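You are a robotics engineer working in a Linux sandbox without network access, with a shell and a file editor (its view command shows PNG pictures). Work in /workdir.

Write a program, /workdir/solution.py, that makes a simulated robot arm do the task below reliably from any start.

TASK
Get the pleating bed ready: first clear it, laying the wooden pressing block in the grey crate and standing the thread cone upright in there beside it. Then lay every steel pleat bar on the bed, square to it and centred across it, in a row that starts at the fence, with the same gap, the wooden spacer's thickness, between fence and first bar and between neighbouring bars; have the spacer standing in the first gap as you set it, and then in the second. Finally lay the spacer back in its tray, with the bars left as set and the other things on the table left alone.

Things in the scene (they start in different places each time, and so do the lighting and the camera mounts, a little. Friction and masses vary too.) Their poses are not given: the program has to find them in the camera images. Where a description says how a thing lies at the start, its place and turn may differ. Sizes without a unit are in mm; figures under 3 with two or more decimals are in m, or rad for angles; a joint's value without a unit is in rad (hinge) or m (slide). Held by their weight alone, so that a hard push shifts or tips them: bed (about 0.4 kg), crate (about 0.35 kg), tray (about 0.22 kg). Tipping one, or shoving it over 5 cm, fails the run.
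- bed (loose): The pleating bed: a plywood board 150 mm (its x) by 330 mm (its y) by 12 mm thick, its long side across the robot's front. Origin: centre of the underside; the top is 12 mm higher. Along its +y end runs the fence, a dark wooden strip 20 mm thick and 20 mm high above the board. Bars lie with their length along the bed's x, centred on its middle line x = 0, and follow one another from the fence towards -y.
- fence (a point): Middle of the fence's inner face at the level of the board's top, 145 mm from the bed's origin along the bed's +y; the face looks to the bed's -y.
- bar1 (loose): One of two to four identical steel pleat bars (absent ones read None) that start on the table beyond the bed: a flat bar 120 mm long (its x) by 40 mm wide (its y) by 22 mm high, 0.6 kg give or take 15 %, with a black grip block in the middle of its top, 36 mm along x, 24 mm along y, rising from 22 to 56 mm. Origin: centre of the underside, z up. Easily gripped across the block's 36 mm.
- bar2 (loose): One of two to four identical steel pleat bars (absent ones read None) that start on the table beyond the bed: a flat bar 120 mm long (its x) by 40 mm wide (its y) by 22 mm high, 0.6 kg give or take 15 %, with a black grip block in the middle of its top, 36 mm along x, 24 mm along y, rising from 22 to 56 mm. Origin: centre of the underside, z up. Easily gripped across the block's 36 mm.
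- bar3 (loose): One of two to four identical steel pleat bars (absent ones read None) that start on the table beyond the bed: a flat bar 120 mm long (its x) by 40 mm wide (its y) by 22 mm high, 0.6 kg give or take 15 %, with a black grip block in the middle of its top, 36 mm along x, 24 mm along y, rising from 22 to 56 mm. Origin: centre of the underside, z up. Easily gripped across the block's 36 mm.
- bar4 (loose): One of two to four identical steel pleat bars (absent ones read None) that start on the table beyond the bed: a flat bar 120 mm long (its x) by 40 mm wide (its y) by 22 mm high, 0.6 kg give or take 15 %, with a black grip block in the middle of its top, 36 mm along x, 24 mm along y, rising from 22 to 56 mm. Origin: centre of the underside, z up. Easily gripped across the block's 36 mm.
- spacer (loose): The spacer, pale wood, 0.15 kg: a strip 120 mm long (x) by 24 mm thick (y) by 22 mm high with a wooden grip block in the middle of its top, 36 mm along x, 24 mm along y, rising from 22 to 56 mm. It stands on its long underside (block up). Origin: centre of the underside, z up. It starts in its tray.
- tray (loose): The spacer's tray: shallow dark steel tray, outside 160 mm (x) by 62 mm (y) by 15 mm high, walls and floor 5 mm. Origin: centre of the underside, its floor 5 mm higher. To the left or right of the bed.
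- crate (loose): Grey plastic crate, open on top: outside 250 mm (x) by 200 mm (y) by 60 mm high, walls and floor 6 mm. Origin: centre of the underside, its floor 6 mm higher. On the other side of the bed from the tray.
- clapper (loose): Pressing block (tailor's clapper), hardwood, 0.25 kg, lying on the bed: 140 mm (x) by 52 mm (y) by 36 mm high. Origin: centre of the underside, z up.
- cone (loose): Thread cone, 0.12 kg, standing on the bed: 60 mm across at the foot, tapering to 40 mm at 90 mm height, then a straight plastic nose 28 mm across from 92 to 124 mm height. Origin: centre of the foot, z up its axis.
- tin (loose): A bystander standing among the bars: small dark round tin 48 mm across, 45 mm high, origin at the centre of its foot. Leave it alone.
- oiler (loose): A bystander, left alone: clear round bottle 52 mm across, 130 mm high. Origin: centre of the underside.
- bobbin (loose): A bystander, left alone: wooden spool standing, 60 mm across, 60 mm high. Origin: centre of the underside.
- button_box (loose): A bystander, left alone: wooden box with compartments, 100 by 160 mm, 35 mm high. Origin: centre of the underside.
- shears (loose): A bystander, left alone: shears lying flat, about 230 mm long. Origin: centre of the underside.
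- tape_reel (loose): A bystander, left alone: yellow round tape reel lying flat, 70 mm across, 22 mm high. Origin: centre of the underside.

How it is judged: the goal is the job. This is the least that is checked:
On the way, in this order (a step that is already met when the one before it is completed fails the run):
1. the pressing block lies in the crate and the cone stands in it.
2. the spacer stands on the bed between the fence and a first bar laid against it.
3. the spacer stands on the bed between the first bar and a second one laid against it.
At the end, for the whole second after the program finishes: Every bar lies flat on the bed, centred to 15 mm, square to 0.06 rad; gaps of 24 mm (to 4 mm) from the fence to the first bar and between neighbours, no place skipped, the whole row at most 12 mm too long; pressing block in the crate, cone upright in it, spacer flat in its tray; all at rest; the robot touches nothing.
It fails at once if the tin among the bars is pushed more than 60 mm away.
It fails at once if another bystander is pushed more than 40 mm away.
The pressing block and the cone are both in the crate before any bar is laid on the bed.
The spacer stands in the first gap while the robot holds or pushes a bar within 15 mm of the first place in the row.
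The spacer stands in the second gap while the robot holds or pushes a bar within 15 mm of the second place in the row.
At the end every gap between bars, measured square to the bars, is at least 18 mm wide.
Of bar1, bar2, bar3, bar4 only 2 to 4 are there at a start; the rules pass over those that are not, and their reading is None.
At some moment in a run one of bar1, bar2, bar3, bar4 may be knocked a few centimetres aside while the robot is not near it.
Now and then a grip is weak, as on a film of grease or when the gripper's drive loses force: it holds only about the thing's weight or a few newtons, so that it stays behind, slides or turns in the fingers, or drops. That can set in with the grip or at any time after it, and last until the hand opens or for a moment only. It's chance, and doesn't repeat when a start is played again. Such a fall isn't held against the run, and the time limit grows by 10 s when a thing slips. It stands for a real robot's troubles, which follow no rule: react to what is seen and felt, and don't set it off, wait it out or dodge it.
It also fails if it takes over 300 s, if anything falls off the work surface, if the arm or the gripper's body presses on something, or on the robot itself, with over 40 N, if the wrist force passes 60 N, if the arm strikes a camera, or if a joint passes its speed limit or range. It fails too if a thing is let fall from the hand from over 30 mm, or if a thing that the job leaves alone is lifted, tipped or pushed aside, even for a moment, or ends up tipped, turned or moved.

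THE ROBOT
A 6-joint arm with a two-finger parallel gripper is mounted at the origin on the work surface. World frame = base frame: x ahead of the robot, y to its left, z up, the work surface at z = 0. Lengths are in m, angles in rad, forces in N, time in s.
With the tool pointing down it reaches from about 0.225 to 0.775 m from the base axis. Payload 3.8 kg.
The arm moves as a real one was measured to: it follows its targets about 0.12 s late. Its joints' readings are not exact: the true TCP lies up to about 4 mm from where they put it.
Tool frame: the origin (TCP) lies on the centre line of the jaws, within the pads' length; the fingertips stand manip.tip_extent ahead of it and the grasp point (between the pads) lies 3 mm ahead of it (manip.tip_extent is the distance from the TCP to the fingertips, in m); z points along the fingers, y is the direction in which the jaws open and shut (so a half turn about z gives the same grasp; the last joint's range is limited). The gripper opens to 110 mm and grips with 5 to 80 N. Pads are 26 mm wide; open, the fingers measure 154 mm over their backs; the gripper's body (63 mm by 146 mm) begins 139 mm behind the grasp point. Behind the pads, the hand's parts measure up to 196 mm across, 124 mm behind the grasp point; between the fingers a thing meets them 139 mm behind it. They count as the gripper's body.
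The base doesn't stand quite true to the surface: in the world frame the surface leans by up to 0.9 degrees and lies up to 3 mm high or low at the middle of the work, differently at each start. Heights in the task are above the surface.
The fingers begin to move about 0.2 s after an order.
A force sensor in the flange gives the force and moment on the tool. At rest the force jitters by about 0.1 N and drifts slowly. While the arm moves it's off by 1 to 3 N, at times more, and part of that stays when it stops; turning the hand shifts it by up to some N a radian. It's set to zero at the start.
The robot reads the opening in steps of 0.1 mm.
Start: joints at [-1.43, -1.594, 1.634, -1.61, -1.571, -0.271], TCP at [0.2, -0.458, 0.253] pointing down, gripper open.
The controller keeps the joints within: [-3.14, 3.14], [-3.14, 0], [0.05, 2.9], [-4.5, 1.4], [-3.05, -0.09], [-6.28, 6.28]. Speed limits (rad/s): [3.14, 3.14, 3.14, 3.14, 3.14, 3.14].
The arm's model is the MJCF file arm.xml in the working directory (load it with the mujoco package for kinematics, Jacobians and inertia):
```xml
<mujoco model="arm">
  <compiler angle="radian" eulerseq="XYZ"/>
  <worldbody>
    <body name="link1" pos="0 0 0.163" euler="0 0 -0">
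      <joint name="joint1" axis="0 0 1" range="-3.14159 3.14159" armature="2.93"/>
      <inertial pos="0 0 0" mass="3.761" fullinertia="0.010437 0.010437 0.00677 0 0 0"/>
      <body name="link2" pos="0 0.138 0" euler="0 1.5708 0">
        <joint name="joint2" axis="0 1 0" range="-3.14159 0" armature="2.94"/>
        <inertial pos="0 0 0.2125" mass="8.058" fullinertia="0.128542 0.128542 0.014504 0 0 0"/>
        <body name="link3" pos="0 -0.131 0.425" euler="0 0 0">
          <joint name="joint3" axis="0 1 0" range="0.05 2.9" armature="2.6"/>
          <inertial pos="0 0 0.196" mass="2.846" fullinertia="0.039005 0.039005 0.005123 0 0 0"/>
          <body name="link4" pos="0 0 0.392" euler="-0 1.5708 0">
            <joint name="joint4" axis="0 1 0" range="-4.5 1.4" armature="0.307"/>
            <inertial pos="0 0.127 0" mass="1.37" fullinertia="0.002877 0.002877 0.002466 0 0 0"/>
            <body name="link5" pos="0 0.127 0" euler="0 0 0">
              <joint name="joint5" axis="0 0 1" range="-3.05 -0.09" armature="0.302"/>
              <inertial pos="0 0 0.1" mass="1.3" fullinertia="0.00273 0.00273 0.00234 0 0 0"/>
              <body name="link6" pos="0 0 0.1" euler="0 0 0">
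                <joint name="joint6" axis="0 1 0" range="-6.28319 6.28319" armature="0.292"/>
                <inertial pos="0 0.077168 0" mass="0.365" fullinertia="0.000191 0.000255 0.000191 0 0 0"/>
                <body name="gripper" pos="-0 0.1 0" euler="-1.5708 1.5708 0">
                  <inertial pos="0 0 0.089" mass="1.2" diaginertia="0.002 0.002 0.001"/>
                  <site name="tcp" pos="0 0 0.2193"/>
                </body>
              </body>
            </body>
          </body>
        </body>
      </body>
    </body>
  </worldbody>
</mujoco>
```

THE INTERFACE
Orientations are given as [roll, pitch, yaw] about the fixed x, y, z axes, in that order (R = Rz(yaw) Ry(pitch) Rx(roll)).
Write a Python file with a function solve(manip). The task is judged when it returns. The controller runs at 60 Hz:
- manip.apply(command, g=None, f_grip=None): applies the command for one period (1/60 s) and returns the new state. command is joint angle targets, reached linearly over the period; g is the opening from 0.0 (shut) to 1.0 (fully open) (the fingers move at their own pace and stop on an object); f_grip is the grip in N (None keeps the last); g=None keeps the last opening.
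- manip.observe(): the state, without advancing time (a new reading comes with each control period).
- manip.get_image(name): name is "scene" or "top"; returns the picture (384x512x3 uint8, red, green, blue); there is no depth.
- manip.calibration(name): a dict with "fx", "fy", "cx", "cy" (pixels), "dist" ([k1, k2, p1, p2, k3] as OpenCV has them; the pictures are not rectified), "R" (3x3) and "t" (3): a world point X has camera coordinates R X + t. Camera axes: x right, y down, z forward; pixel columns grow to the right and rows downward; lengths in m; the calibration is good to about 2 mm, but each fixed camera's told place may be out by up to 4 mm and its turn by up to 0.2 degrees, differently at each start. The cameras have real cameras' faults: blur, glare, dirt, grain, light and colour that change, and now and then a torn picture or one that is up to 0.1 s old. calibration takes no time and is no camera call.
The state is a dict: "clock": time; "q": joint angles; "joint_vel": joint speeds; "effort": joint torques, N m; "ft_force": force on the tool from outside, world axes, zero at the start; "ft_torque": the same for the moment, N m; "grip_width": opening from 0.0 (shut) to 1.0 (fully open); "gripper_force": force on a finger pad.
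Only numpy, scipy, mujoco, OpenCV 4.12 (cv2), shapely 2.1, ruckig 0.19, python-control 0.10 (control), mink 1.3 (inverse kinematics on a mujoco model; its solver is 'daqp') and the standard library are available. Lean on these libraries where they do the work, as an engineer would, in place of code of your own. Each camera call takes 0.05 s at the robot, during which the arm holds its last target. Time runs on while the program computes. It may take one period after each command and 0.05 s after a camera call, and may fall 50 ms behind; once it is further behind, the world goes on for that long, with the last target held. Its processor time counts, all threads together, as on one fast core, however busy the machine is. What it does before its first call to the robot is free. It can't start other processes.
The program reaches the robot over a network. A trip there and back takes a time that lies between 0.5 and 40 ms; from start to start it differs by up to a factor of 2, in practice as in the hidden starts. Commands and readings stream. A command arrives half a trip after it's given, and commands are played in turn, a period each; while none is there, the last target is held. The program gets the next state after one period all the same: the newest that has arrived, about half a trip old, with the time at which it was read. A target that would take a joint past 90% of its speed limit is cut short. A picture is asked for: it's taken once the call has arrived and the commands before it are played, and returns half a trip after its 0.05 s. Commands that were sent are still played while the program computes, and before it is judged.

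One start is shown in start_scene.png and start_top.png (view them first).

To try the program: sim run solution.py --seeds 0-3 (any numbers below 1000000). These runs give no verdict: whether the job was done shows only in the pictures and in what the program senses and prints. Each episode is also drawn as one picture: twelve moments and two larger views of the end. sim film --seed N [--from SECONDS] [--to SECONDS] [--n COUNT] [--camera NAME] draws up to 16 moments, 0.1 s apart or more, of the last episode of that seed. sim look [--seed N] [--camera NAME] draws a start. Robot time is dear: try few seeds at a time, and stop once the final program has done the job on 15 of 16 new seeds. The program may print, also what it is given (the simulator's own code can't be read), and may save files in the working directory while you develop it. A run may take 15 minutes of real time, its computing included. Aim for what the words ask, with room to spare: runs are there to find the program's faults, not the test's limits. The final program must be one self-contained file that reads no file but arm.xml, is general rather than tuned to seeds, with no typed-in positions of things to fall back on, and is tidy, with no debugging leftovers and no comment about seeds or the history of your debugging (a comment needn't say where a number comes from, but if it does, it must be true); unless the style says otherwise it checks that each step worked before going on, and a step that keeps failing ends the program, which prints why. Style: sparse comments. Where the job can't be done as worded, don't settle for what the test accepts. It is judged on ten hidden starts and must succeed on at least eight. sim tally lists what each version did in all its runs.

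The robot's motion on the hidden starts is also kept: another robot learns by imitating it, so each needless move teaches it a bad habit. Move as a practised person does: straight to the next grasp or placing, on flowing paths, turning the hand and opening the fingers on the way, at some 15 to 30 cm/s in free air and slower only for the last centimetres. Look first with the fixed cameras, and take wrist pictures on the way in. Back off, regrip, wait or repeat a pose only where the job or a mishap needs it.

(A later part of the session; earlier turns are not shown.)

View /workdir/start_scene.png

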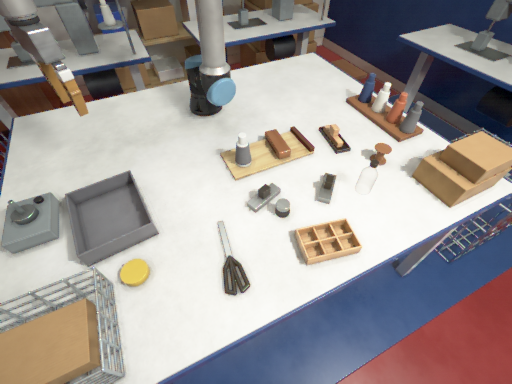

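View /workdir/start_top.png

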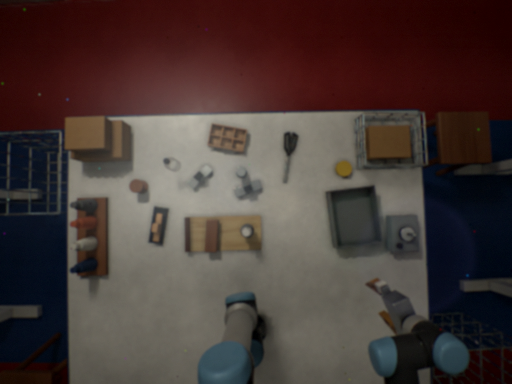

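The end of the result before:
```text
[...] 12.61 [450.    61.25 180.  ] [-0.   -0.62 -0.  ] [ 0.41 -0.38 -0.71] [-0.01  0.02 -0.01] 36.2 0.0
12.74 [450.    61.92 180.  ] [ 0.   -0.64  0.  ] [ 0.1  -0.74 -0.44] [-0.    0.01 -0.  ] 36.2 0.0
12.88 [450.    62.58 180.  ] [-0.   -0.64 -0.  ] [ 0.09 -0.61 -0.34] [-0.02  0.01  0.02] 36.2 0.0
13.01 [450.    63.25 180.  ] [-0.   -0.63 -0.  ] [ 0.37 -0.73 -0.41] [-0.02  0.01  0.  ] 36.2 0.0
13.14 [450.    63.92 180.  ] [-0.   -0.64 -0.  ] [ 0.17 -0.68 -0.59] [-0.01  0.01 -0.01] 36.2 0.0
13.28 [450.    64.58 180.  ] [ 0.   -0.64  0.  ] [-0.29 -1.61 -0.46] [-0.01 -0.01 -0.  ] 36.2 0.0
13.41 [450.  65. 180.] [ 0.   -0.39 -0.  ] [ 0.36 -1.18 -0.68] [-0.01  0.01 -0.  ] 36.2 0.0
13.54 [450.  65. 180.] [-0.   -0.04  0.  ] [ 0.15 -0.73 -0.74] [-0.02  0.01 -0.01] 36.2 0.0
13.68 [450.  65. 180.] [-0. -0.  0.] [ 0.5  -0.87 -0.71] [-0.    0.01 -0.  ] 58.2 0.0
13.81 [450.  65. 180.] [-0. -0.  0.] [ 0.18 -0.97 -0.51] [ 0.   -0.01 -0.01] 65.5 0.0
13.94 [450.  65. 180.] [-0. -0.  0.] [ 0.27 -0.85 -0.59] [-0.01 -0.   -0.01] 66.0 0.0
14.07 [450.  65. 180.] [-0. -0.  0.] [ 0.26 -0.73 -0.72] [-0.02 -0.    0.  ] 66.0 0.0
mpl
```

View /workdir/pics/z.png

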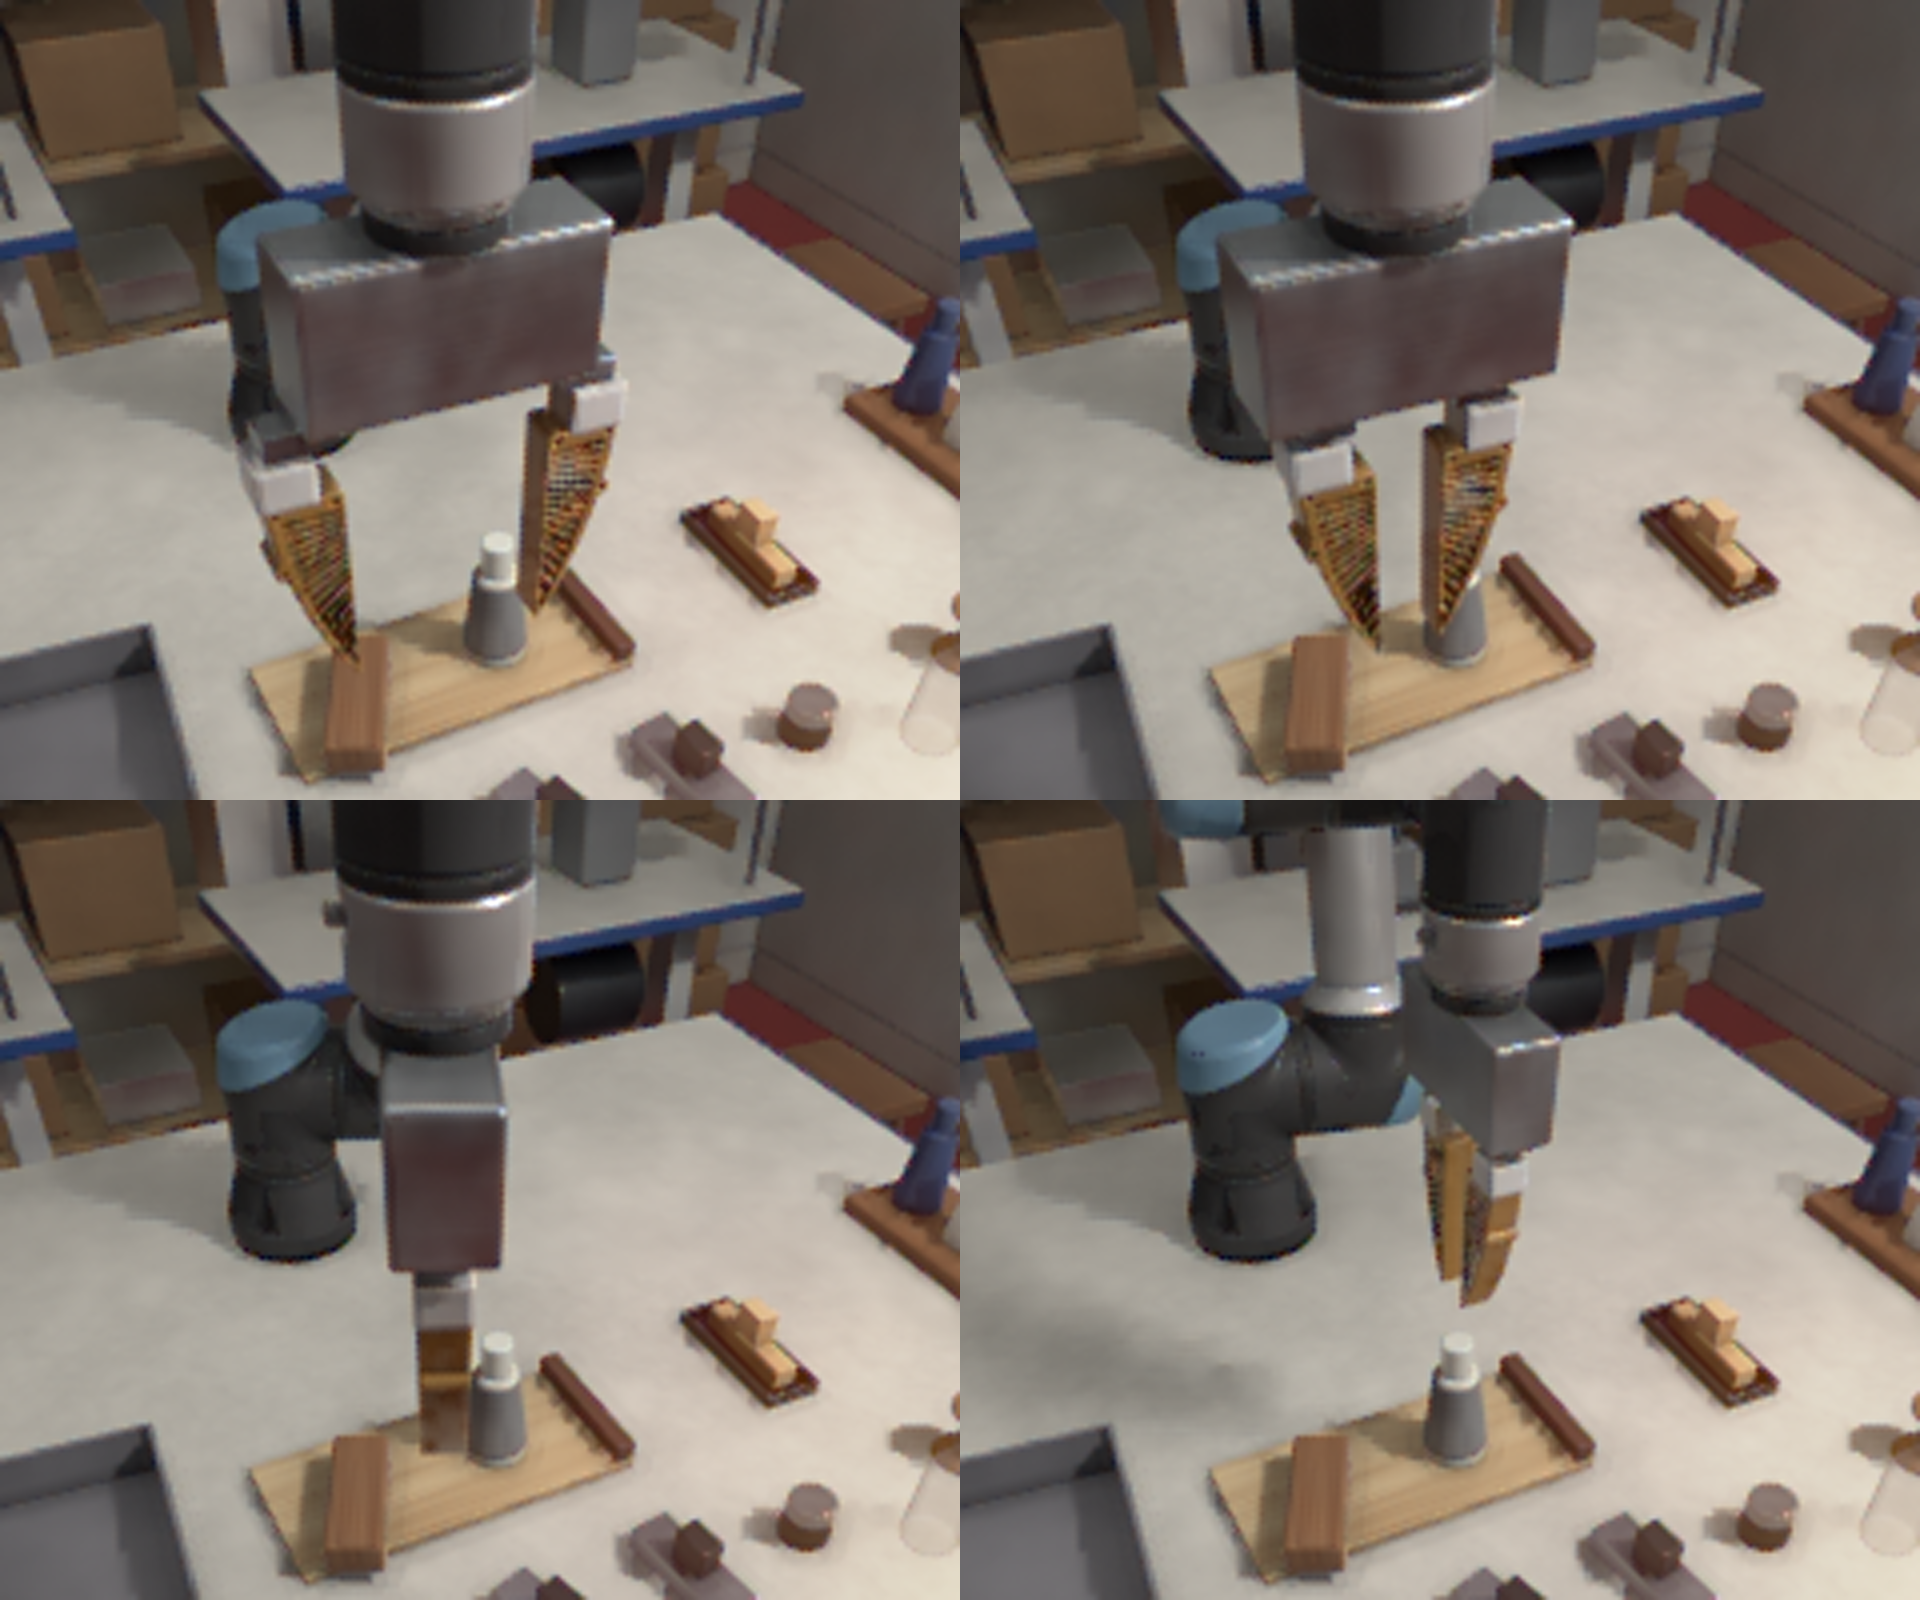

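```bash
cd /workdir; mkdir -p src; cat > src/a_head.py <<'E'
"""Clear the pleating bed and set the pleat bars in a row, a spacer's thickness apart.

Things are found by fitting their known shapes to both cameras' pictures; they are set down
and pushed home by touch. Poses are 4x4 matrices in the table frame (surface at z = 0).
"""
from dataclasses import dataclass
from functools import cached_property
from itertools import product

import cv2
import mink
import mujoco
import numpy as np
import ruckig
import shapely
from scipy.interpolate import CubicSpline
from scipy.ndimage import uniform_filter1d
from scipy.optimize import least_squares
from scipy.spatial.transform import Rotation

cv2.setNumThreads(1)

MM = 1e-3
DT = 1 / 60
UP = np.array([0.0, 0.0, 1.0])


class Failure(Exception):
    """The job can't be carried on."""


class Mishap(Exception):
    """A step went wrong and may be tried again after a fresh look."""


# ---------------------------------------------------------------- geometry

def pose(p=(0, 0, 0), rotvec=(0, 0, 0)):
    T = np.eye(4)
    T[:3, :3] = cv2.Rodrigues(np.array(rotvec, float))[0]
    T[:3, 3] = p
    return T


def flat(x=0.0, y=0.0, z=0.0, yaw=0.0):
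    return pose((x, y, z), (0, 0, yaw))


def nudged(T, shift=(0, 0, 0), rotvec=(0, 0, 0)):
    """T shifted, and turned about its own origin, in table axes."""
    out = pose(T[:3, 3] + shift, rotvec)
    out[:3, :3] = out[:3, :3] @ T[:3, :3]
    return out


def transform(T, points):
    return points @ T[:3, :3].T + T[:3, 3]


def relative(A, B):
    return np.linalg.solve(A, B)


def yaw_of(T):
    return np.arctan2(T[1, 0], T[0, 0])


def tilt_of(T):
    return np.arccos(np.clip(T[2, 2], -1, 1))


def wrap(angle, period=2 * np.pi):
    return (angle + period / 2) % period - period / 2


def unit(v):
    return v / (np.linalg.norm(v, axis=-1, keepdims=True) + 1e-12)


def ramp(x, zero, one):
    return np.clip((x - zero) / (one - zero), 0, 1)


def midpoints(length, step):
    n = max(1, round(length / step))
    return (np.arange(n) + 0.5) / n


def grid(centre, half, step):
    axes = [c + step * np.arange(-round(h / step), round(h / step) + 1)
            for c, h in zip(centre, np.broadcast_to(half, 2))]
    return np.stack(np.meshgrid(*axes), -1).reshape(-1, 2)


class Part:
    """A convex solid between two counter-clockwise rings of corners, given in mm."""

    def __init__(self, low, high, look):
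        low, high = np.array(low) * MM, np.array(high) * MM
        n = len(low)
        self.look, self.corners = look, np.vstack([low, high])
        self.faces = [np.array([low[i], low[(i + 1) % n], high[(i + 1) % n], high[i]]) for i in range(n)]
        self.faces += [low[::-n // 4], high[::n // 4]]
        self.normals = unit(np.array([np.cross(f[2] - f[0], f[3] - f[1]) for f in self.faces]))
        self.offsets = np.array([f[0] @ m for f, m in zip(self.faces, self.normals)])
        self.edges = [edge for i in range(n) for edge in (
            (low[i], low[(i + 1) % n], [i, n]), (high[i], high[(i + 1) % n], [i, n + 1]),
            (low[i], high[i], [i, (i - 1) % n]))]

    def distance(self, points):
        return (points @ self.normals.T - self.offsets).max(-1)

    def hides(self, points, eye, margin):
        room = self.offsets + margin - points @ self.normals.T
        rate = (eye - points) @ self.normals.T + 1e-12
        cross = room / rate
        return np.where(rate < 0, cross, 0).max(1, initial=0) < np.where(rate > 0, cross, 1).min(1)


def box(dx, dy, z0, z1, look=None, x=0, y=0):
    ring = [(x + i * dx / 2, y + j * dy / 2) for i, j in ((-1, -1), (1, -1), (1, 1), (-1, 1))]
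    return Part([(*p, z0) for p in ring], [(*p, z1) for p in ring], look)


def drum(d0, d1, z0, z1, look=None):
    angles = np.arange(20) * np.pi / 10
    return Part(*[[(d / 2 * np.cos(a), d / 2 * np.sin(a), z) for a in angles]
                  for d, z in ((d0, z0), (d1, z1))], look)


def open_box(dx, dy, height, wall, look):
    return [box(dx - 2 * wall, dy - 2 * wall, 0, wall, look)] + [part for s in (-0.5, 0.5) for part in (
        box(dx, wall, 0, height, look, y=s * (dy - wall)), box(wall, dy, 0, height, look, x=s * (dx - wall)))]


class Shape:
    """Convex parts, with points sampled along their edges and over their faces."""

    def __init__(self, *parts, period=np.pi, step=6 * MM):
        self.parts, self.period = parts, period
        self.corners = np.vstack([part.corners for part in parts])
        self.centre = (self.corners.min(0) + self.corners.max(0)) / 2
        self.radius = np.linalg.norm(self.corners - self.centre, axis=1).max()
        edges, spots = [], []
        for part in parts:
            for a, b, faces in part.edges:
                tangent, sides = unit(b - a), part.normals[faces]
                edges += [(a + u * (b - a), tangent, sides) for u in midpoints(np.linalg.norm(b - a), step)]
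            for (a, b, c, d), normal in zip(part.faces, part.normals):
                if part.look is not None:
                    spots += [((1 - v) * (a + u * (b - a)) + v * (d + u * (c - d)), normal, part.look)
                              for u in midpoints(np.linalg.norm(b - a), 2 * step)
                              for v in midpoints(np.linalg.norm(d - a), 2 * step)]
        self.points, self.tangents, self.sides = map(np.array, zip(*edges))
        self.sharp = (self.sides[:, 0] * self.sides[:, 1]).sum(1) < 0.7
        if spots:
            self.spots, self.spot_normals, self.looks = map(np.array, zip(*spots))

    def hides(self, points, eye, margin):
        return np.any([part.hides(points, eye, margin) for part in self.parts], 0)

    def edges_from(self, eye):
        facing = np.einsum('nij,nj->ni', self.sides, eye - self.points) > 0
        seen = np.flatnonzero(np.where(self.sharp, facing.any(1), facing[:, 0] != facing[:, 1]))
        return seen[~self.hides(self.points[seen], eye, -0.3 * MM)]

    def spots_from(self, eye):
        seen = np.flatnonzero((self.spot_normals * unit(eye - self.spots)).sum(1) > 0.3)
        return seen[~self.hides(self.spots[seen], eye, -0.3 * MM)]

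    def resting(self, rotvec):
        """The pose in which the turned shape rests on z = 0, its centre over the origin."""
        T = pose(rotvec=rotvec)
        T[:3, 3] = -np.append(transform(T, self.centre)[:2], transform(T, self.corners)[:, 2].min())
        return T


@dataclass(eq=False)
class Thing:
    name: str
    shape: Shape
    T: np.ndarray

    @property
    def centre(self):
        return transform(self.T, self.shape.centre)

    @property
    def corners(self):
        return transform(self.T, self.shape.corners)

    @property
    def outline(self):
        return shapely.multipoints(self.corners[:, :2]).convex_hull

    def local(self, points):
        return (points - self.T[:3, 3]) @ self.T[:3, :3]

    def distance(self, points):
        points = self.local(points)
        return np.min([part.distance(points) for part in self.shape.parts], 0)


DARK, GREY, NEUTRAL, PALE, BROWN, WHITE = range(6)
BED = Shape(box(150, 330, 0, 12, PALE), box(150, 20, 12, 32, BROWN, y=155), period=2 * np.pi, step=9 * MM)
BAR = Shape(box(120, 40, 0, 22, NEUTRAL), box(36, 24, 22, 56, DARK), step=5 * MM)
SPACER = Shape(box(120, 24, 0, 22, PALE), box(36, 24, 22, 56, PALE), step=5 * MM)
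TRAY = Shape(*open_box(160, 62, 15, 5, DARK))
FULL_TRAY = Shape(box(160, 62, 0, 15, DARK), box(120, 24, 15, 27, PALE), box(36, 24, 27, 61, PALE))
CRATE = Shape(*open_box(250, 200, 60, 6, GREY), step=14 * MM)
CLAPPER = Shape(box(140, 52, 0, 36, BROWN))
CONE = Shape(drum(60, 40, 0, 91, NEUTRAL), drum(28, 28, 91, 124, WHITE), period=0)
TIN = Shape(drum(48, 48, 0, 36, DARK), drum(48, 48, 36, 45, NEUTRAL), period=0)
OILER = Shape(drum(52, 52, 0, 100, WHITE), drum(22, 22, 112, 130, DARK), period=0)

E
cat > src/b_vision.py <<'E'

# ---------------------------------------------------------------- vision

PLANAR, FREE = [0, 1, 5], [0, 1, 2, 3, 4, 5]


class Camera:
    def __init__(self, name, calibration, weight):
        self.name, self.weight = name, weight
        self.focal = calibration['fx'], calibration['fy']
        self.middle = calibration['cx'], calibration['cy']
        self.dist = [float(k) for k in calibration['dist']]
        self.T = np.eye(4)
        self.T[:3, :3], self.T[:3, 3] = calibration['R'], calibration['t']

    @property
    def eye(self):
        return -self.T[:3, 3] @ self.T[:3, :3]

    def pixels(self, x, y, z):
        x, y = x / z, y / z
        r2 = x * x + y * y
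        k1, k2, _, _, k3 = self.dist
        scale = 1 + r2 * (k1 + r2 * (k2 + r2 * k3))
        return x * scale * self.focal[0] + self.middle[0], y * scale * self.focal[1] + self.middle[1]

    def project(self, points, T=None):
        return np.stack(self.pixels(*transform(self.T if T is None else T, points).T), -1)

    def project_at(self, places, points):
        """Pixel columns and rows of the points, shifted to each of the places."""
        a, b = np.float32(transform(self.T, places)), np.float32(points @ self.T[:3, :3].T)
        return self.pixels(*(a[:, i, None] + b[:, i] for i in range(3)))

    def normals(self, points, tangents):
        along = unit(self.project(points + MM * tangents) - self.project(points))
        return along[:, ::-1] * (1, -1)


def sample(image, u, v, mode=cv2.INTER_LINEAR):
    return cv2.remap(image, np.float32(u), np.float32(v), mode, borderMode=cv2.BORDER_REPLICATE)


class View:
    """One camera's picture, with the maps that shapes are matched against."""

    def __init__(self, camera, frames, robot=()):
        self.camera, self.frames, self.robot = camera, frames, list(robot)

    @cached_property
    def image(self):
        if len(self.frames) < 3:
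            return np.float32(self.frames[-1])
        a, b, c = self.frames
        return np.float32(np.maximum(np.minimum(a, b), np.minimum(np.maximum(a, b), c)))

    @cached_property
    def table_colour(self):
        xy = grid((0.5, 0), (0.25, 0.45), 0.02)
        colours = sample(self.image, *self.camera.project(np.c_[xy, 0 * xy[:, 0]]).T[:, None])[0]
        order = np.argsort(colours.sum(1))
        return colours[order[len(order) // 2:-len(order) // 5]].mean(0)

    @cached_property
    def balanced(self):
        return cv2.transform(self.image, np.diag(1 / self.table_colour))

    @cached_property
    def edge_map(self):
        """Edge direction as a doubled angle; the length saturates with contrast."""
        image = cv2.sqrt(self.balanced)
        gx, gy = (cv2.Sobel(image, -1, *d, scale=1 / 8) for d in ((1, 0), (0, 1)))
        xx, yy, xy = (cv2.transform(a * b, np.ones((1, 3))) for a, b in ((gx, gx), (gy, gy), (gx, gy)))
        total = xx + yy + 0.03 ** 2
        return cv2.merge([(xx - yy) / total, 2 * xy / total])

    @cached_property
    def look_map(self):
        """How well each pixel suits each look, the maps stacked one below the other."""
        r, g, b = cv2.split(self.balanced)
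        light = (r + g + b) / 3
        warm, red = (r - b) / (light + 0.1), (r - g) / (light + 0.1)
        neutral, brown = ramp(np.abs(warm), 0.35, 0.15), ramp(red, 0.2, 0.36)
        return np.vstack([ramp(light, 0.6, 0.35) * ramp(np.abs(r - b), 0.25, 0.12),
                          neutral * ramp(light, 0.85, 0.6), neutral,
                          ramp(warm, 0.12, 0.3) * ramp(red, 0.55, 0.35), brown,
                          neutral * ramp(light, 0.4, 0.7)])

    def unhidden(self, points, others):
        eye, middle = self.camera.eye, points.mean(0)
        ray, spread = unit(eye - middle), np.linalg.norm(points - middle, axis=1).max()
        free = np.ones(len(points), bool)
        for things, margin in ((self.robot, 5 * MM), (others, -1.5 * MM)):
            for thing in things:
                offset = thing.centre - middle
                if offset @ offset - (offset @ ray) ** 2 < (thing.shape.radius + spread) ** 2:
                    free &= ~thing.shape.hides(thing.local(points), thing.local(eye), margin)
        return free

    def edges(self, thing, others):
        """Visible edge points, their normals in the picture, and the share that isn't hidden."""
        index = thing.shape.edges_from(thing.local(self.camera.eye))
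        points = transform(thing.T, thing.shape.points[index])
        free = self.unhidden(points, others)
        tangents = thing.shape.tangents[index[free]] @ thing.T[:3, :3].T
        return points[free], self.camera.normals(points[free], tangents), free.mean()

    def match(self, thing, shifts, others, limit):
        """Edge and colour agreement of the thing at each shift, and the weight that it merits."""
        points, normals, share = self.edges(thing, others)
        index = thing.shape.spots_from(thing.local(self.camera.eye))
        spots, looks = transform(thing.T, thing.shape.spots[index]), thing.shape.looks[index]
        free = self.unhidden(spots, others)
        if len(points) < 6 or not free.any():
            return np.zeros((2, len(shifts))), 0.0
        keep = thinned(np.arange(len(points)), limit)
        nx, ny = normals[keep].T
        wanted = np.float32(np.c_[nx * nx - ny * ny, 2 * nx * ny]).ravel() / len(keep)
        edge = sample(self.edge_map, *self.camera.project_at(shifts, points[keep])).reshape(len(shifts), -1)
        colours = []
        for look in np.unique(looks[free]):
            u, v = self.camera.project_at(shifts, thinned(spots[free & (looks == look)], limit // 4))
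            rows = len(self.image)
            colours.append(sample(self.look_map, u, np.clip(v, 0, rows - 1) + int(look) * rows).mean(1))
        return np.array([edge @ wanted, np.prod(colours, 0) ** (1 / len(colours))]), share * self.camera.weight

    def edge_offsets(self, pixels, normals, reach):
        """Distance along each normal to the picture's edge there, and how distinct that edge is."""
        steps = np.arange(-4, 4.01, 0.5)
        lines = pixels[:, None] + steps[:, None] * normals[:, None]
        along = 0.5 * normals[:, None, ::-1] * (1, -1)
        profile = sum(sample(self.image, *np.moveaxis(lines + s * along, -1, 0), cv2.INTER_CUBIC) for s in (-1, 1))
        slope = np.linalg.norm((profile[:, 2:] - profile[:, :-2]) / self.table_colour, axis=2) / 2
        left, mid, right = slope[:, :-2], slope[:, 1:-1], slope[:, 2:]
        peak = (mid >= left) & (mid > right)
        where = steps[2:-2] + 0.25 * (right - left) / np.where(peak, 2 * mid - left - right + 1e-9, np.inf)
        strength = peak * mid ** 2 / (mid ** 2 + 0.1 ** 2)
        best = np.arange(len(pixels)), np.argmax(strength * np.exp(-0.5 * (where / reach) ** 2), 1)
        return where[best], strength[best]


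def thinned(items, limit):
    return items[np.linspace(0, len(items) - 1, min(limit, len(items))).astype(int)]


def scores(thing, views, others=(), shifts=np.zeros((1, 3)), limit=400):
    values, weights = zip(*(view.match(thing, shifts, others, limit) for view in views))
    edge, colour = np.tensordot(weights, values, 1) / (sum(weights) + 0.03)
    return np.maximum(edge, 0) * (0.15 + 0.85 * colour)


def refine(thing, views, others=(), axes=PLANAR, reaches=(2, 1.5, 1, 0.8, 0.8)):
    """A copy of the thing, moved so that its edges lie on those in the pictures."""
    thing = Thing(thing.name, thing.shape, thing.T)
    for reach in reaches:
        H, g = np.diag([1e4] * 3 + [30.0] * 3), np.zeros(6)
        centre = thing.centre
        for view in views:
            points, normals, _ = view.edges(thing, others)
            if len(points) < 6:
                continue
            pixels = view.camera.project(points)
            offset, strength = view.edge_offsets(pixels, normals, reach)
            shift = np.stack([((view.camera.project(points + MM * e) - pixels) * normals).sum(1) / MM
                              for e in np.eye(3)], 1)
            J = np.c_[shift, np.cross(points - centre, shift)]
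            w = view.camera.weight * strength / (1 + (offset / (0.7 * reach)) ** 2) ** 2
            H += J.T @ (w[:, None] * J)
            g += J.T @ (w * offset)
        if not thing.shape.period:
            H[3:, 3:] += 1e7 * np.outer(thing.T[:3, 2], thing.T[:3, 2])
        move = np.zeros(6)
        move[axes] = np.linalg.solve(H[np.ix_(axes, axes)], g[axes])
        thing.T = pose(centre + move[:3], move[3:]) @ pose(-centre) @ thing.T
    return thing


def search(name, shape, views, places, others=(), yaws=None, rest=np.eye(4), count=4, axes=PLANAR):
    """The best fits of a shape over the given places and yaws, as (score, thing), best first."""
    if yaws is None:
        period = shape.period if tilt_of(rest) < 0.1 else 2 * np.pi
        yaws = np.arange(0, period, max(0.1, 0.012 / shape.radius)) if period else [0]
    tiles = np.floor((places[:, :2] - places[:, :2].min(0, initial=9)) / 0.25) @ (1, 100)
    table = np.zeros((len(places), len(yaws)))
    for tile, (j, yaw) in product(np.unique(tiles), enumerate(yaws)):
        inside = places[tiles == tile]
        trial = Thing(name, shape, flat(*inside.mean(0), yaw) @ rest)
        table[tiles == tile, j] = scores(trial, views, None, inside - inside.mean(0), 40)
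    found, best = [], table.max(1, initial=0)
    while len(found) < count and best.any():
        i = best.argmax()
        best[np.linalg.norm(places - places[i], axis=1) < 0.25 * shape.radius] = 0
        thing = refine(Thing(name, shape, flat(*places[i], yaws[table[i].argmax()]) @ rest), views, others, axes)
        found.append((scores(thing, views, others)[0], thing))
    return sorted(found, key=lambda fit: -fit[0])


def likely(view, xy, z, look, height):
    """Those of the places above which the given look shows at the given height."""
    places = np.c_[xy, np.broadcast_to(z, len(xy))]
    u, v = np.rint(view.camera.project(places + height * UP)).astype(int).T
    rows, columns = view.image.shape[:2]
    return places[view.look_map[np.clip(v, 0, rows - 1) + look * rows, np.clip(u, 0, columns - 1)] > 0.3]

E
python - <<'E'
import re
s=open('/workdir/src/b_vision.py').read()
s=s.replace('''        eye, middle = self.camera.eye, points.mean(0)
        ray, spread = unit(eye - middle), np.linalg.norm(points - middle, axis=1).max()
        free = np.ones(len(points), bool)
''','''        """Which points neither the robot nor the others hide; all of them if others is None."""
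        free = np.ones(len(points), bool)
        if others is None or not len(points):
            return free
        eye, middle = self.camera.eye, points.mean(0)
        ray, spread = unit(eye - middle), np.linalg.norm(points - middle, axis=1).max()
''')
open('/workdir/src/b_vision.py','w').write(s)
E
cat > t1.py <<'E'
import pickle,time,sys
exec(open('src/a_head.py').read()+open('src/b_vision.py').read())
def draw(views,things,k=4):
    out=[]
    for v,(x0,y0,x1,y1) in zip(views,[(90,85,420,285),(95,110,425,310)]):
        im=cv2.resize(np.clip(v.balanced*200,0,255).astype(np.uint8)[y0:y1,x0:x1],None,fx=k,fy=k,interpolation=cv2.INTER_CUBIC)
        for t in things:
            p,_,_=v.edges(t,[o for o in things if o is not t])
            for u in (v.camera.project(p)-(x0,y0)+.5)*k-.5: cv2.circle(im,tuple(np.rint(u).astype(int)),1,(0,255,0),-1)
        out.append(im)
    return np.hstack(out)[...,::-1]
if __name__=='__main__':
  ims=[]
  for s in range(16):
    d=pickle.load(open(f'data/s{s}.pkl','rb'));t0=time.process_time()
    V=[View(Camera(n,d['cal'][n],w),d['im'][n][:3]) for n,w in(('scene',1),('top',.5))]
    f=lambda r:' '.join('%.2f'%a for a,_ in r)+' @%.3f %.3f %.2f'%(*r[0][1].T[:2,3],wrap(yaw_of(r[0][1].T),np.pi))
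    bed=search('bed',BED,V,likely(V[1],grid((.5,0),(.25,.35),.01),0,NEUTRAL,.012)[:0] if 0 else np.c_[grid((.5,0),(.2,.25),.01),np.zeros(41*51)],yaws=np.arange(-.5,.51,.07),count=2);B=bed[0][1]
    xy=grid((.45,0),(.25,.6),.01);xy=xy[abs(xy[:,1]-B.T[1,3])>.22]
    cr=search('crate',CRATE,V,np.c_[xy,0*xy[:,0]],count=3)
    xy=grid((.45,0),(.3,.6),.005);xy=xy[abs(xy[:,1]-B.T[1,3])>.18]
    tr=search('tray',FULL_TRAY,V,likely(V[0],xy,0,PALE,.04),count=3)
    xy=transform(B.T,np.c_[grid((0,0),(.07,.15),.005),np.full(29*61,.012)])
    cl=search('cl',CLAPPER,V,likely(V[0],xy[:,:2],.012,BROWN,.03),count=2);co=search('co',CONE,V,xy,count=2)
    xy=grid((.65,0),(.2,.55),.004)
    bars=search('bar',BAR,V,likely(V[0],xy,0,DARK,.038),count=10)
    oi=search('oi',OILER,V,likely(V[0],xy,0,DARK,.12),count=3)
    ti=search('ti',TIN,V,likely(V[0],xy,0,DARK,.0),count=4)
    print(s,'%.1fs'%(time.process_time()-t0),*[n+' '+f(r)+'\n  ' for n,r in dict(bed=bed,cr=cr,tr=tr,cl=cl,co=co,bars=bars,oi=oi,ti=ti).items()])
    ims.append(draw(V,[r[0][1] for r in(bed,cr,tr,cl,co,oi,ti)]+[t for a,t in bars if a>.3],3))
  for k in range(4): cv2.imwrite(f'pics/d{k}.png',np.vstack(ims[4*k:4*k+4]))
E
OMP_NUM_THREADS=1 OPENBLAS_NUM_THREADS=1 python t1.py
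```

View /workdir/pics/d0.png

```text
0 1.5s bed 0.16 0.05 @0.486 -0.018 -0.09
   cr 0.46 0.21 0.21 @0.391 -0.381 0.08
   tr 0.20 0.18 0.08 @0.421 0.288 -0.21
   cl 0.15 0.10 @0.476 0.030 1.53
   co 0.41 0.23 @0.464 -0.111 0.00
   bars 0.43 0.41 0.29 0.29 0.23 0.22 0.22 0.22 0.19 0.16 @0.653 -0.228 -0.01
   oi 0.17 0.16 0.12 @0.724 0.310 0.00
   ti 0.41 0.40 0.38 0.37 @0.669 0.030 0.00
  
1 1.6s bed 0.12 0.05 @0.542 -0.059 0.07
   cr 0.56 0.25 0.21 @0.332 -0.371 -0.02
   tr 0.35 0.13 0.13 @0.437 0.256 0.00
   cl 0.27 0.13 @0.540 -0.146 0.31
   co 0.48 0.38 @0.551 -0.013 0.00
   bars 0.46 0.40 0.25 0.22 0.21 0.20 0.19 0.19 0.16 0.15 @0.704 -0.153 1.29
   oi 0.28 0.13 0.08 @0.697 0.322 -0.00
   ti 0.46 0.44 0.37 0.37 @0.667 0.243 -0.00
  
2 1.5s bed 0.37 0.23 @0.528 0.083 -0.00
   cr 0.48 0.22 0.19 @0.397 0.441 0.09
   tr 0.56 0.28 0.28 @0.473 -0.410 0.12
   cl 0.44 0.27 @0.517 0.129 -0.03
   co 0.50 0.23 @0.513 -0.022 0.00
   bars 0.40 0.37 0.31 0.25 0.23 0.21 0.20 0.18 0.18 0.17 @0.709 -0.012 -0.17
   oi 0.15 0.13 0.12 @0.726 0.346 0.00
   ti 0.58 0.48 0.24 0.24 @0.685 -0.147 0.00
  
3 1.5s bed 0.50 0.11 @0.458 -0.018 0.02
   cr 0.53 0.22 0.22 @0.457 -0.359 -0.07
   tr 0.32 0.10 0.09 @0.438 0.342 0.01
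   cl 0.31 0.19 @0.482 -0.107 -0.44
   co 0.57 0.23 @0.458 0.038 -0.00
   bars 0.60 0.53 0.42 0.36 0.32 0.31 0.30 0.29 0.29 0.23 @0.663 -0.240 -0.42
   oi 0.25 0.17 0.14 @0.713 0.342 -0.00
   ti 0.34 0.33 0.32 0.32 @0.646 -0.124 0.00
  
4 1.5s bed 0.23 0.14 @0.481 -0.001 -0.08
   cr 0.40 0.28 0.17 @0.449 -0.342 -0.04
   tr 0.42 0.21 0.19 @0.451 0.347 -0.00
   cl 0.11 0.10 @0.488 0.030 0.00
   co 0.61 0.26 @0.490 -0.086 0.00
   bars 0.54 0.50 0.49 0.48 0.34 0.27 0.26 0.25 0.23 0.23 @0.655 -0.239 -0.01
   oi 0.34 0.20 0.10 @0.711 0.358 -0.00
   ti 0.47 0.43 0.34 0.33 @0.657 -0.003 -0.00
  
5 1.5s bed 0.28 0.09 @0.471 0.010 -0.08
   cr 0.44 0.24 0.21 @0.429 0.344 -0.08
   tr 0.54 0.29 0.26 @0.437 -0.335 -0.10
   cl 0.31 0.18 @0.459 -0.070 -0.04
   co 0.51 0.18 @0.475 0.067 0.00
   bars 0.42 0.36 0.25 0.22 0.21 0.21 0.18 0.16 0.15 0.14 @0.658 -0.008 -0.00
   oi 0.31 0.14 0.11 @0.710 0.359 -0.00
   ti 0.62 0.55 0.34 0.30 @0.649 -0.115 0.00
  
6 1.6s bed 0.33 0.19 @0.471 -0.097 -0.02
   cr 0.54 0.31 0.18 @0.428 0.365 -0.04
   tr 0.51 0.27 0.21 @0.499 -0.371 0.10
   cl 0.12 0.09 @0.472 -0.055 -0.18
   co 0.55 0.23 @0.449 -0.207 0.00
   bars 0.54 0.53 0.50 0.48 0.36 0.33 0.32 0.30 0.25 0.25 @0.633 0.119 -0.14
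   oi 0.35 0.11 0.08 @0.715 0.338 0.00
   ti 0.53 0.46 0.29 0.25 @0.634 -0.219 -0.00
  
7 1.4s bed 0.44 0.14 @0.483 -0.010 -0.05
   cr 0.62 0.28 0.23 @0.389 -0.420 0.08
   tr 0.50 0.21 0.16 @0.543 0.350 -0.08
   cl 0.31 0.16 @0.494 0.042 -0.33
   co 0.58 0.25 @0.456 -0.108 -0.00
   bars 0.55 0.51 0.43 0.29 0.25 0.22 0.21 0.20 0.20 0.19 @0.598 -0.352 -1.17
   oi 0.28 0.11 0.09 @0.743 0.343 0.00
   ti 0.36 0.35 0.33 0.24 @0.631 0.237 -0.00
  
8 1.6s bed 0.51 0.18 @0.535 0.132 0.06
   cr 0.55 0.22 0.18 @0.449 0.433 -0.04
   tr 0.58 0.31 0.29 @0.424 -0.315 -0.09
   cl 0.35 0.24 @0.534 0.184 0.37
   co 0.54 0.41 @0.548 0.024 -0.00
   bars 0.44 0.44 0.22 0.21 0.20 0.20 0.19 0.18 0.15 0.13 @0.686 0.219 1.55
   oi 0.37 0.14 0.06 @0.686 0.346 -0.00
   ti 0.44 0.34 0.31 0.26 @0.789 0.228 0.00
  
9 1.5s bed 0.26 0.12 @0.516 -0.030 0.06
   cr 0.39 0.16 0.14 @0.416 0.412 0.10
   tr 0.49 0.25 0.20 @0.327 -0.280 -0.16
   cl 0.27 0.17 @0.519 0.013 -0.18
   co 0.42 0.34 @0.546 -0.114 0.00
   bars 0.44 0.31 0.20 0.17 0.17 0.16 0.16 0.15 0.15 0.13 @0.652 -0.211 1.34
   oi 0.25 0.17 0.12 @0.705 0.354 0.00
   ti 0.51 0.40 0.39 0.35 @0.780 -0.281 0.00
  
10 1.5s bed 0.18 0.08 @0.479 -0.018 -0.07
   cr 0.55 0.22 0.22 @0.446 -0.338 0.10
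   tr 0.40 0.20 0.17 @0.448 0.345 -0.09
   cl 0.08 0.07 @0.486 0.009 -0.02
   co 0.59 0.18 @0.494 -0.108 0.00
   bars 0.51 0.49 0.41 0.31 0.25 0.25 0.23 0.23 0.18 0.15 @0.658 -0.243 0.31
   oi 0.33 0.15 0.12 @0.715 0.359 -0.00
   ti 0.46 0.46 0.45 0.34 @0.667 0.239 -0.00
  
11 1.5s bed 0.29 0.16 @0.568 0.100 -0.09
   cr 0.45 0.21 0.14 @0.334 0.378 -0.08
   tr 0.37 0.19 0.10 @0.394 -0.264 0.00
   cl 0.31 0.20 @0.572 0.154 0.33
   co 0.57 0.35 @0.579 0.002 -0.00
   bars 0.45 0.36 0.19 0.13 0.12 0.12 0.11 0.11 0.11 0.11 @0.626 -0.353 -1.35
   oi 0.26 0.09 0.07 @0.738 0.323 -0.00
   ti 0.49 0.43 0.42 0.37 @0.579 0.008 -0.00
  
12 1.3s bed 0.24 0.16 @0.463 0.022 -0.07
   cr 0.38 0.29 0.20 @0.460 -0.332 -0.07
   tr 0.42 0.20 0.16 @0.446 0.336 -0.01
   cl 0.26 0.14 @0.478 0.065 -0.00
   co 0.62 0.30 @0.483 -0.061 -0.00
   bars 0.38 0.27 0.24 0.22 0.21 0.21 0.20 0.19 0.19 0.14 @0.656 -0.113 -0.08
   oi 0.34 0.10 0.10 @0.718 0.360 -0.00
   ti 0.33 0.20 0.19 0.16 @0.671 -0.238 0.00
  
13 1.5s bed 0.30 0.16 @0.473 0.036 -0.05
   cr 0.66 0.24 0.22 @0.381 -0.401 -0.12
   tr 0.40 0.14 0.12 @0.551 0.361 0.12
   cl 0.30 0.17 @0.469 0.088 -0.29
   co 0.49 0.33 @0.459 -0.066 -0.00
   bars 0.54 0.50 0.37 0.34 0.30 0.24 0.24 0.22 0.21 0.21 @0.630 -0.247 -1.31
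   oi 0.27 0.17 0.09 @0.704 0.378 -0.00
   ti 0.45 0.37 0.36 0.34 @0.671 0.219 -0.00
  
14 1.5s bed 0.38 0.08 @0.520 -0.021 0.07
   cr 0.55 0.21 0.18 @0.352 0.303 0.06
   tr 0.63 0.43 0.22 @0.371 -0.296 -0.18
   cl 0.26 0.18 @0.552 -0.108 0.01
   co 0.54 0.30 @0.507 0.022 -0.00
   bars 0.55 0.51 0.49 0.47 0.46 0.30 0.24 0.20 0.20 0.20 @0.652 0.106 1.30
   oi 0.58 0.11 0.10 @0.717 0.344 -0.00
   ti 0.45 0.31 0.29 0.29 @0.673 -0.079 -0.00
  
15 1.5s bed 0.55 0.19 @0.474 0.015 -0.08
   cr 0.63 0.31 0.20 @0.447 0.340 -0.04
   tr 0.45 0.26 0.25 @0.452 -0.334 0.13
   cl 0.49 0.34 @0.475 0.064 -0.28
   co 0.48 0.22 @0.489 -0.077 -0.00
   bars 0.49 0.47 0.41 0.25 0.25 0.21 0.19 0.18 0.18 0.16 @0.656 -0.005 -0.23
   oi 0.45 0.20 0.15 @0.719 0.358 0.00
   ti 0.54 0.54 0.39 0.34 @0.661 0.247 -0.00
```

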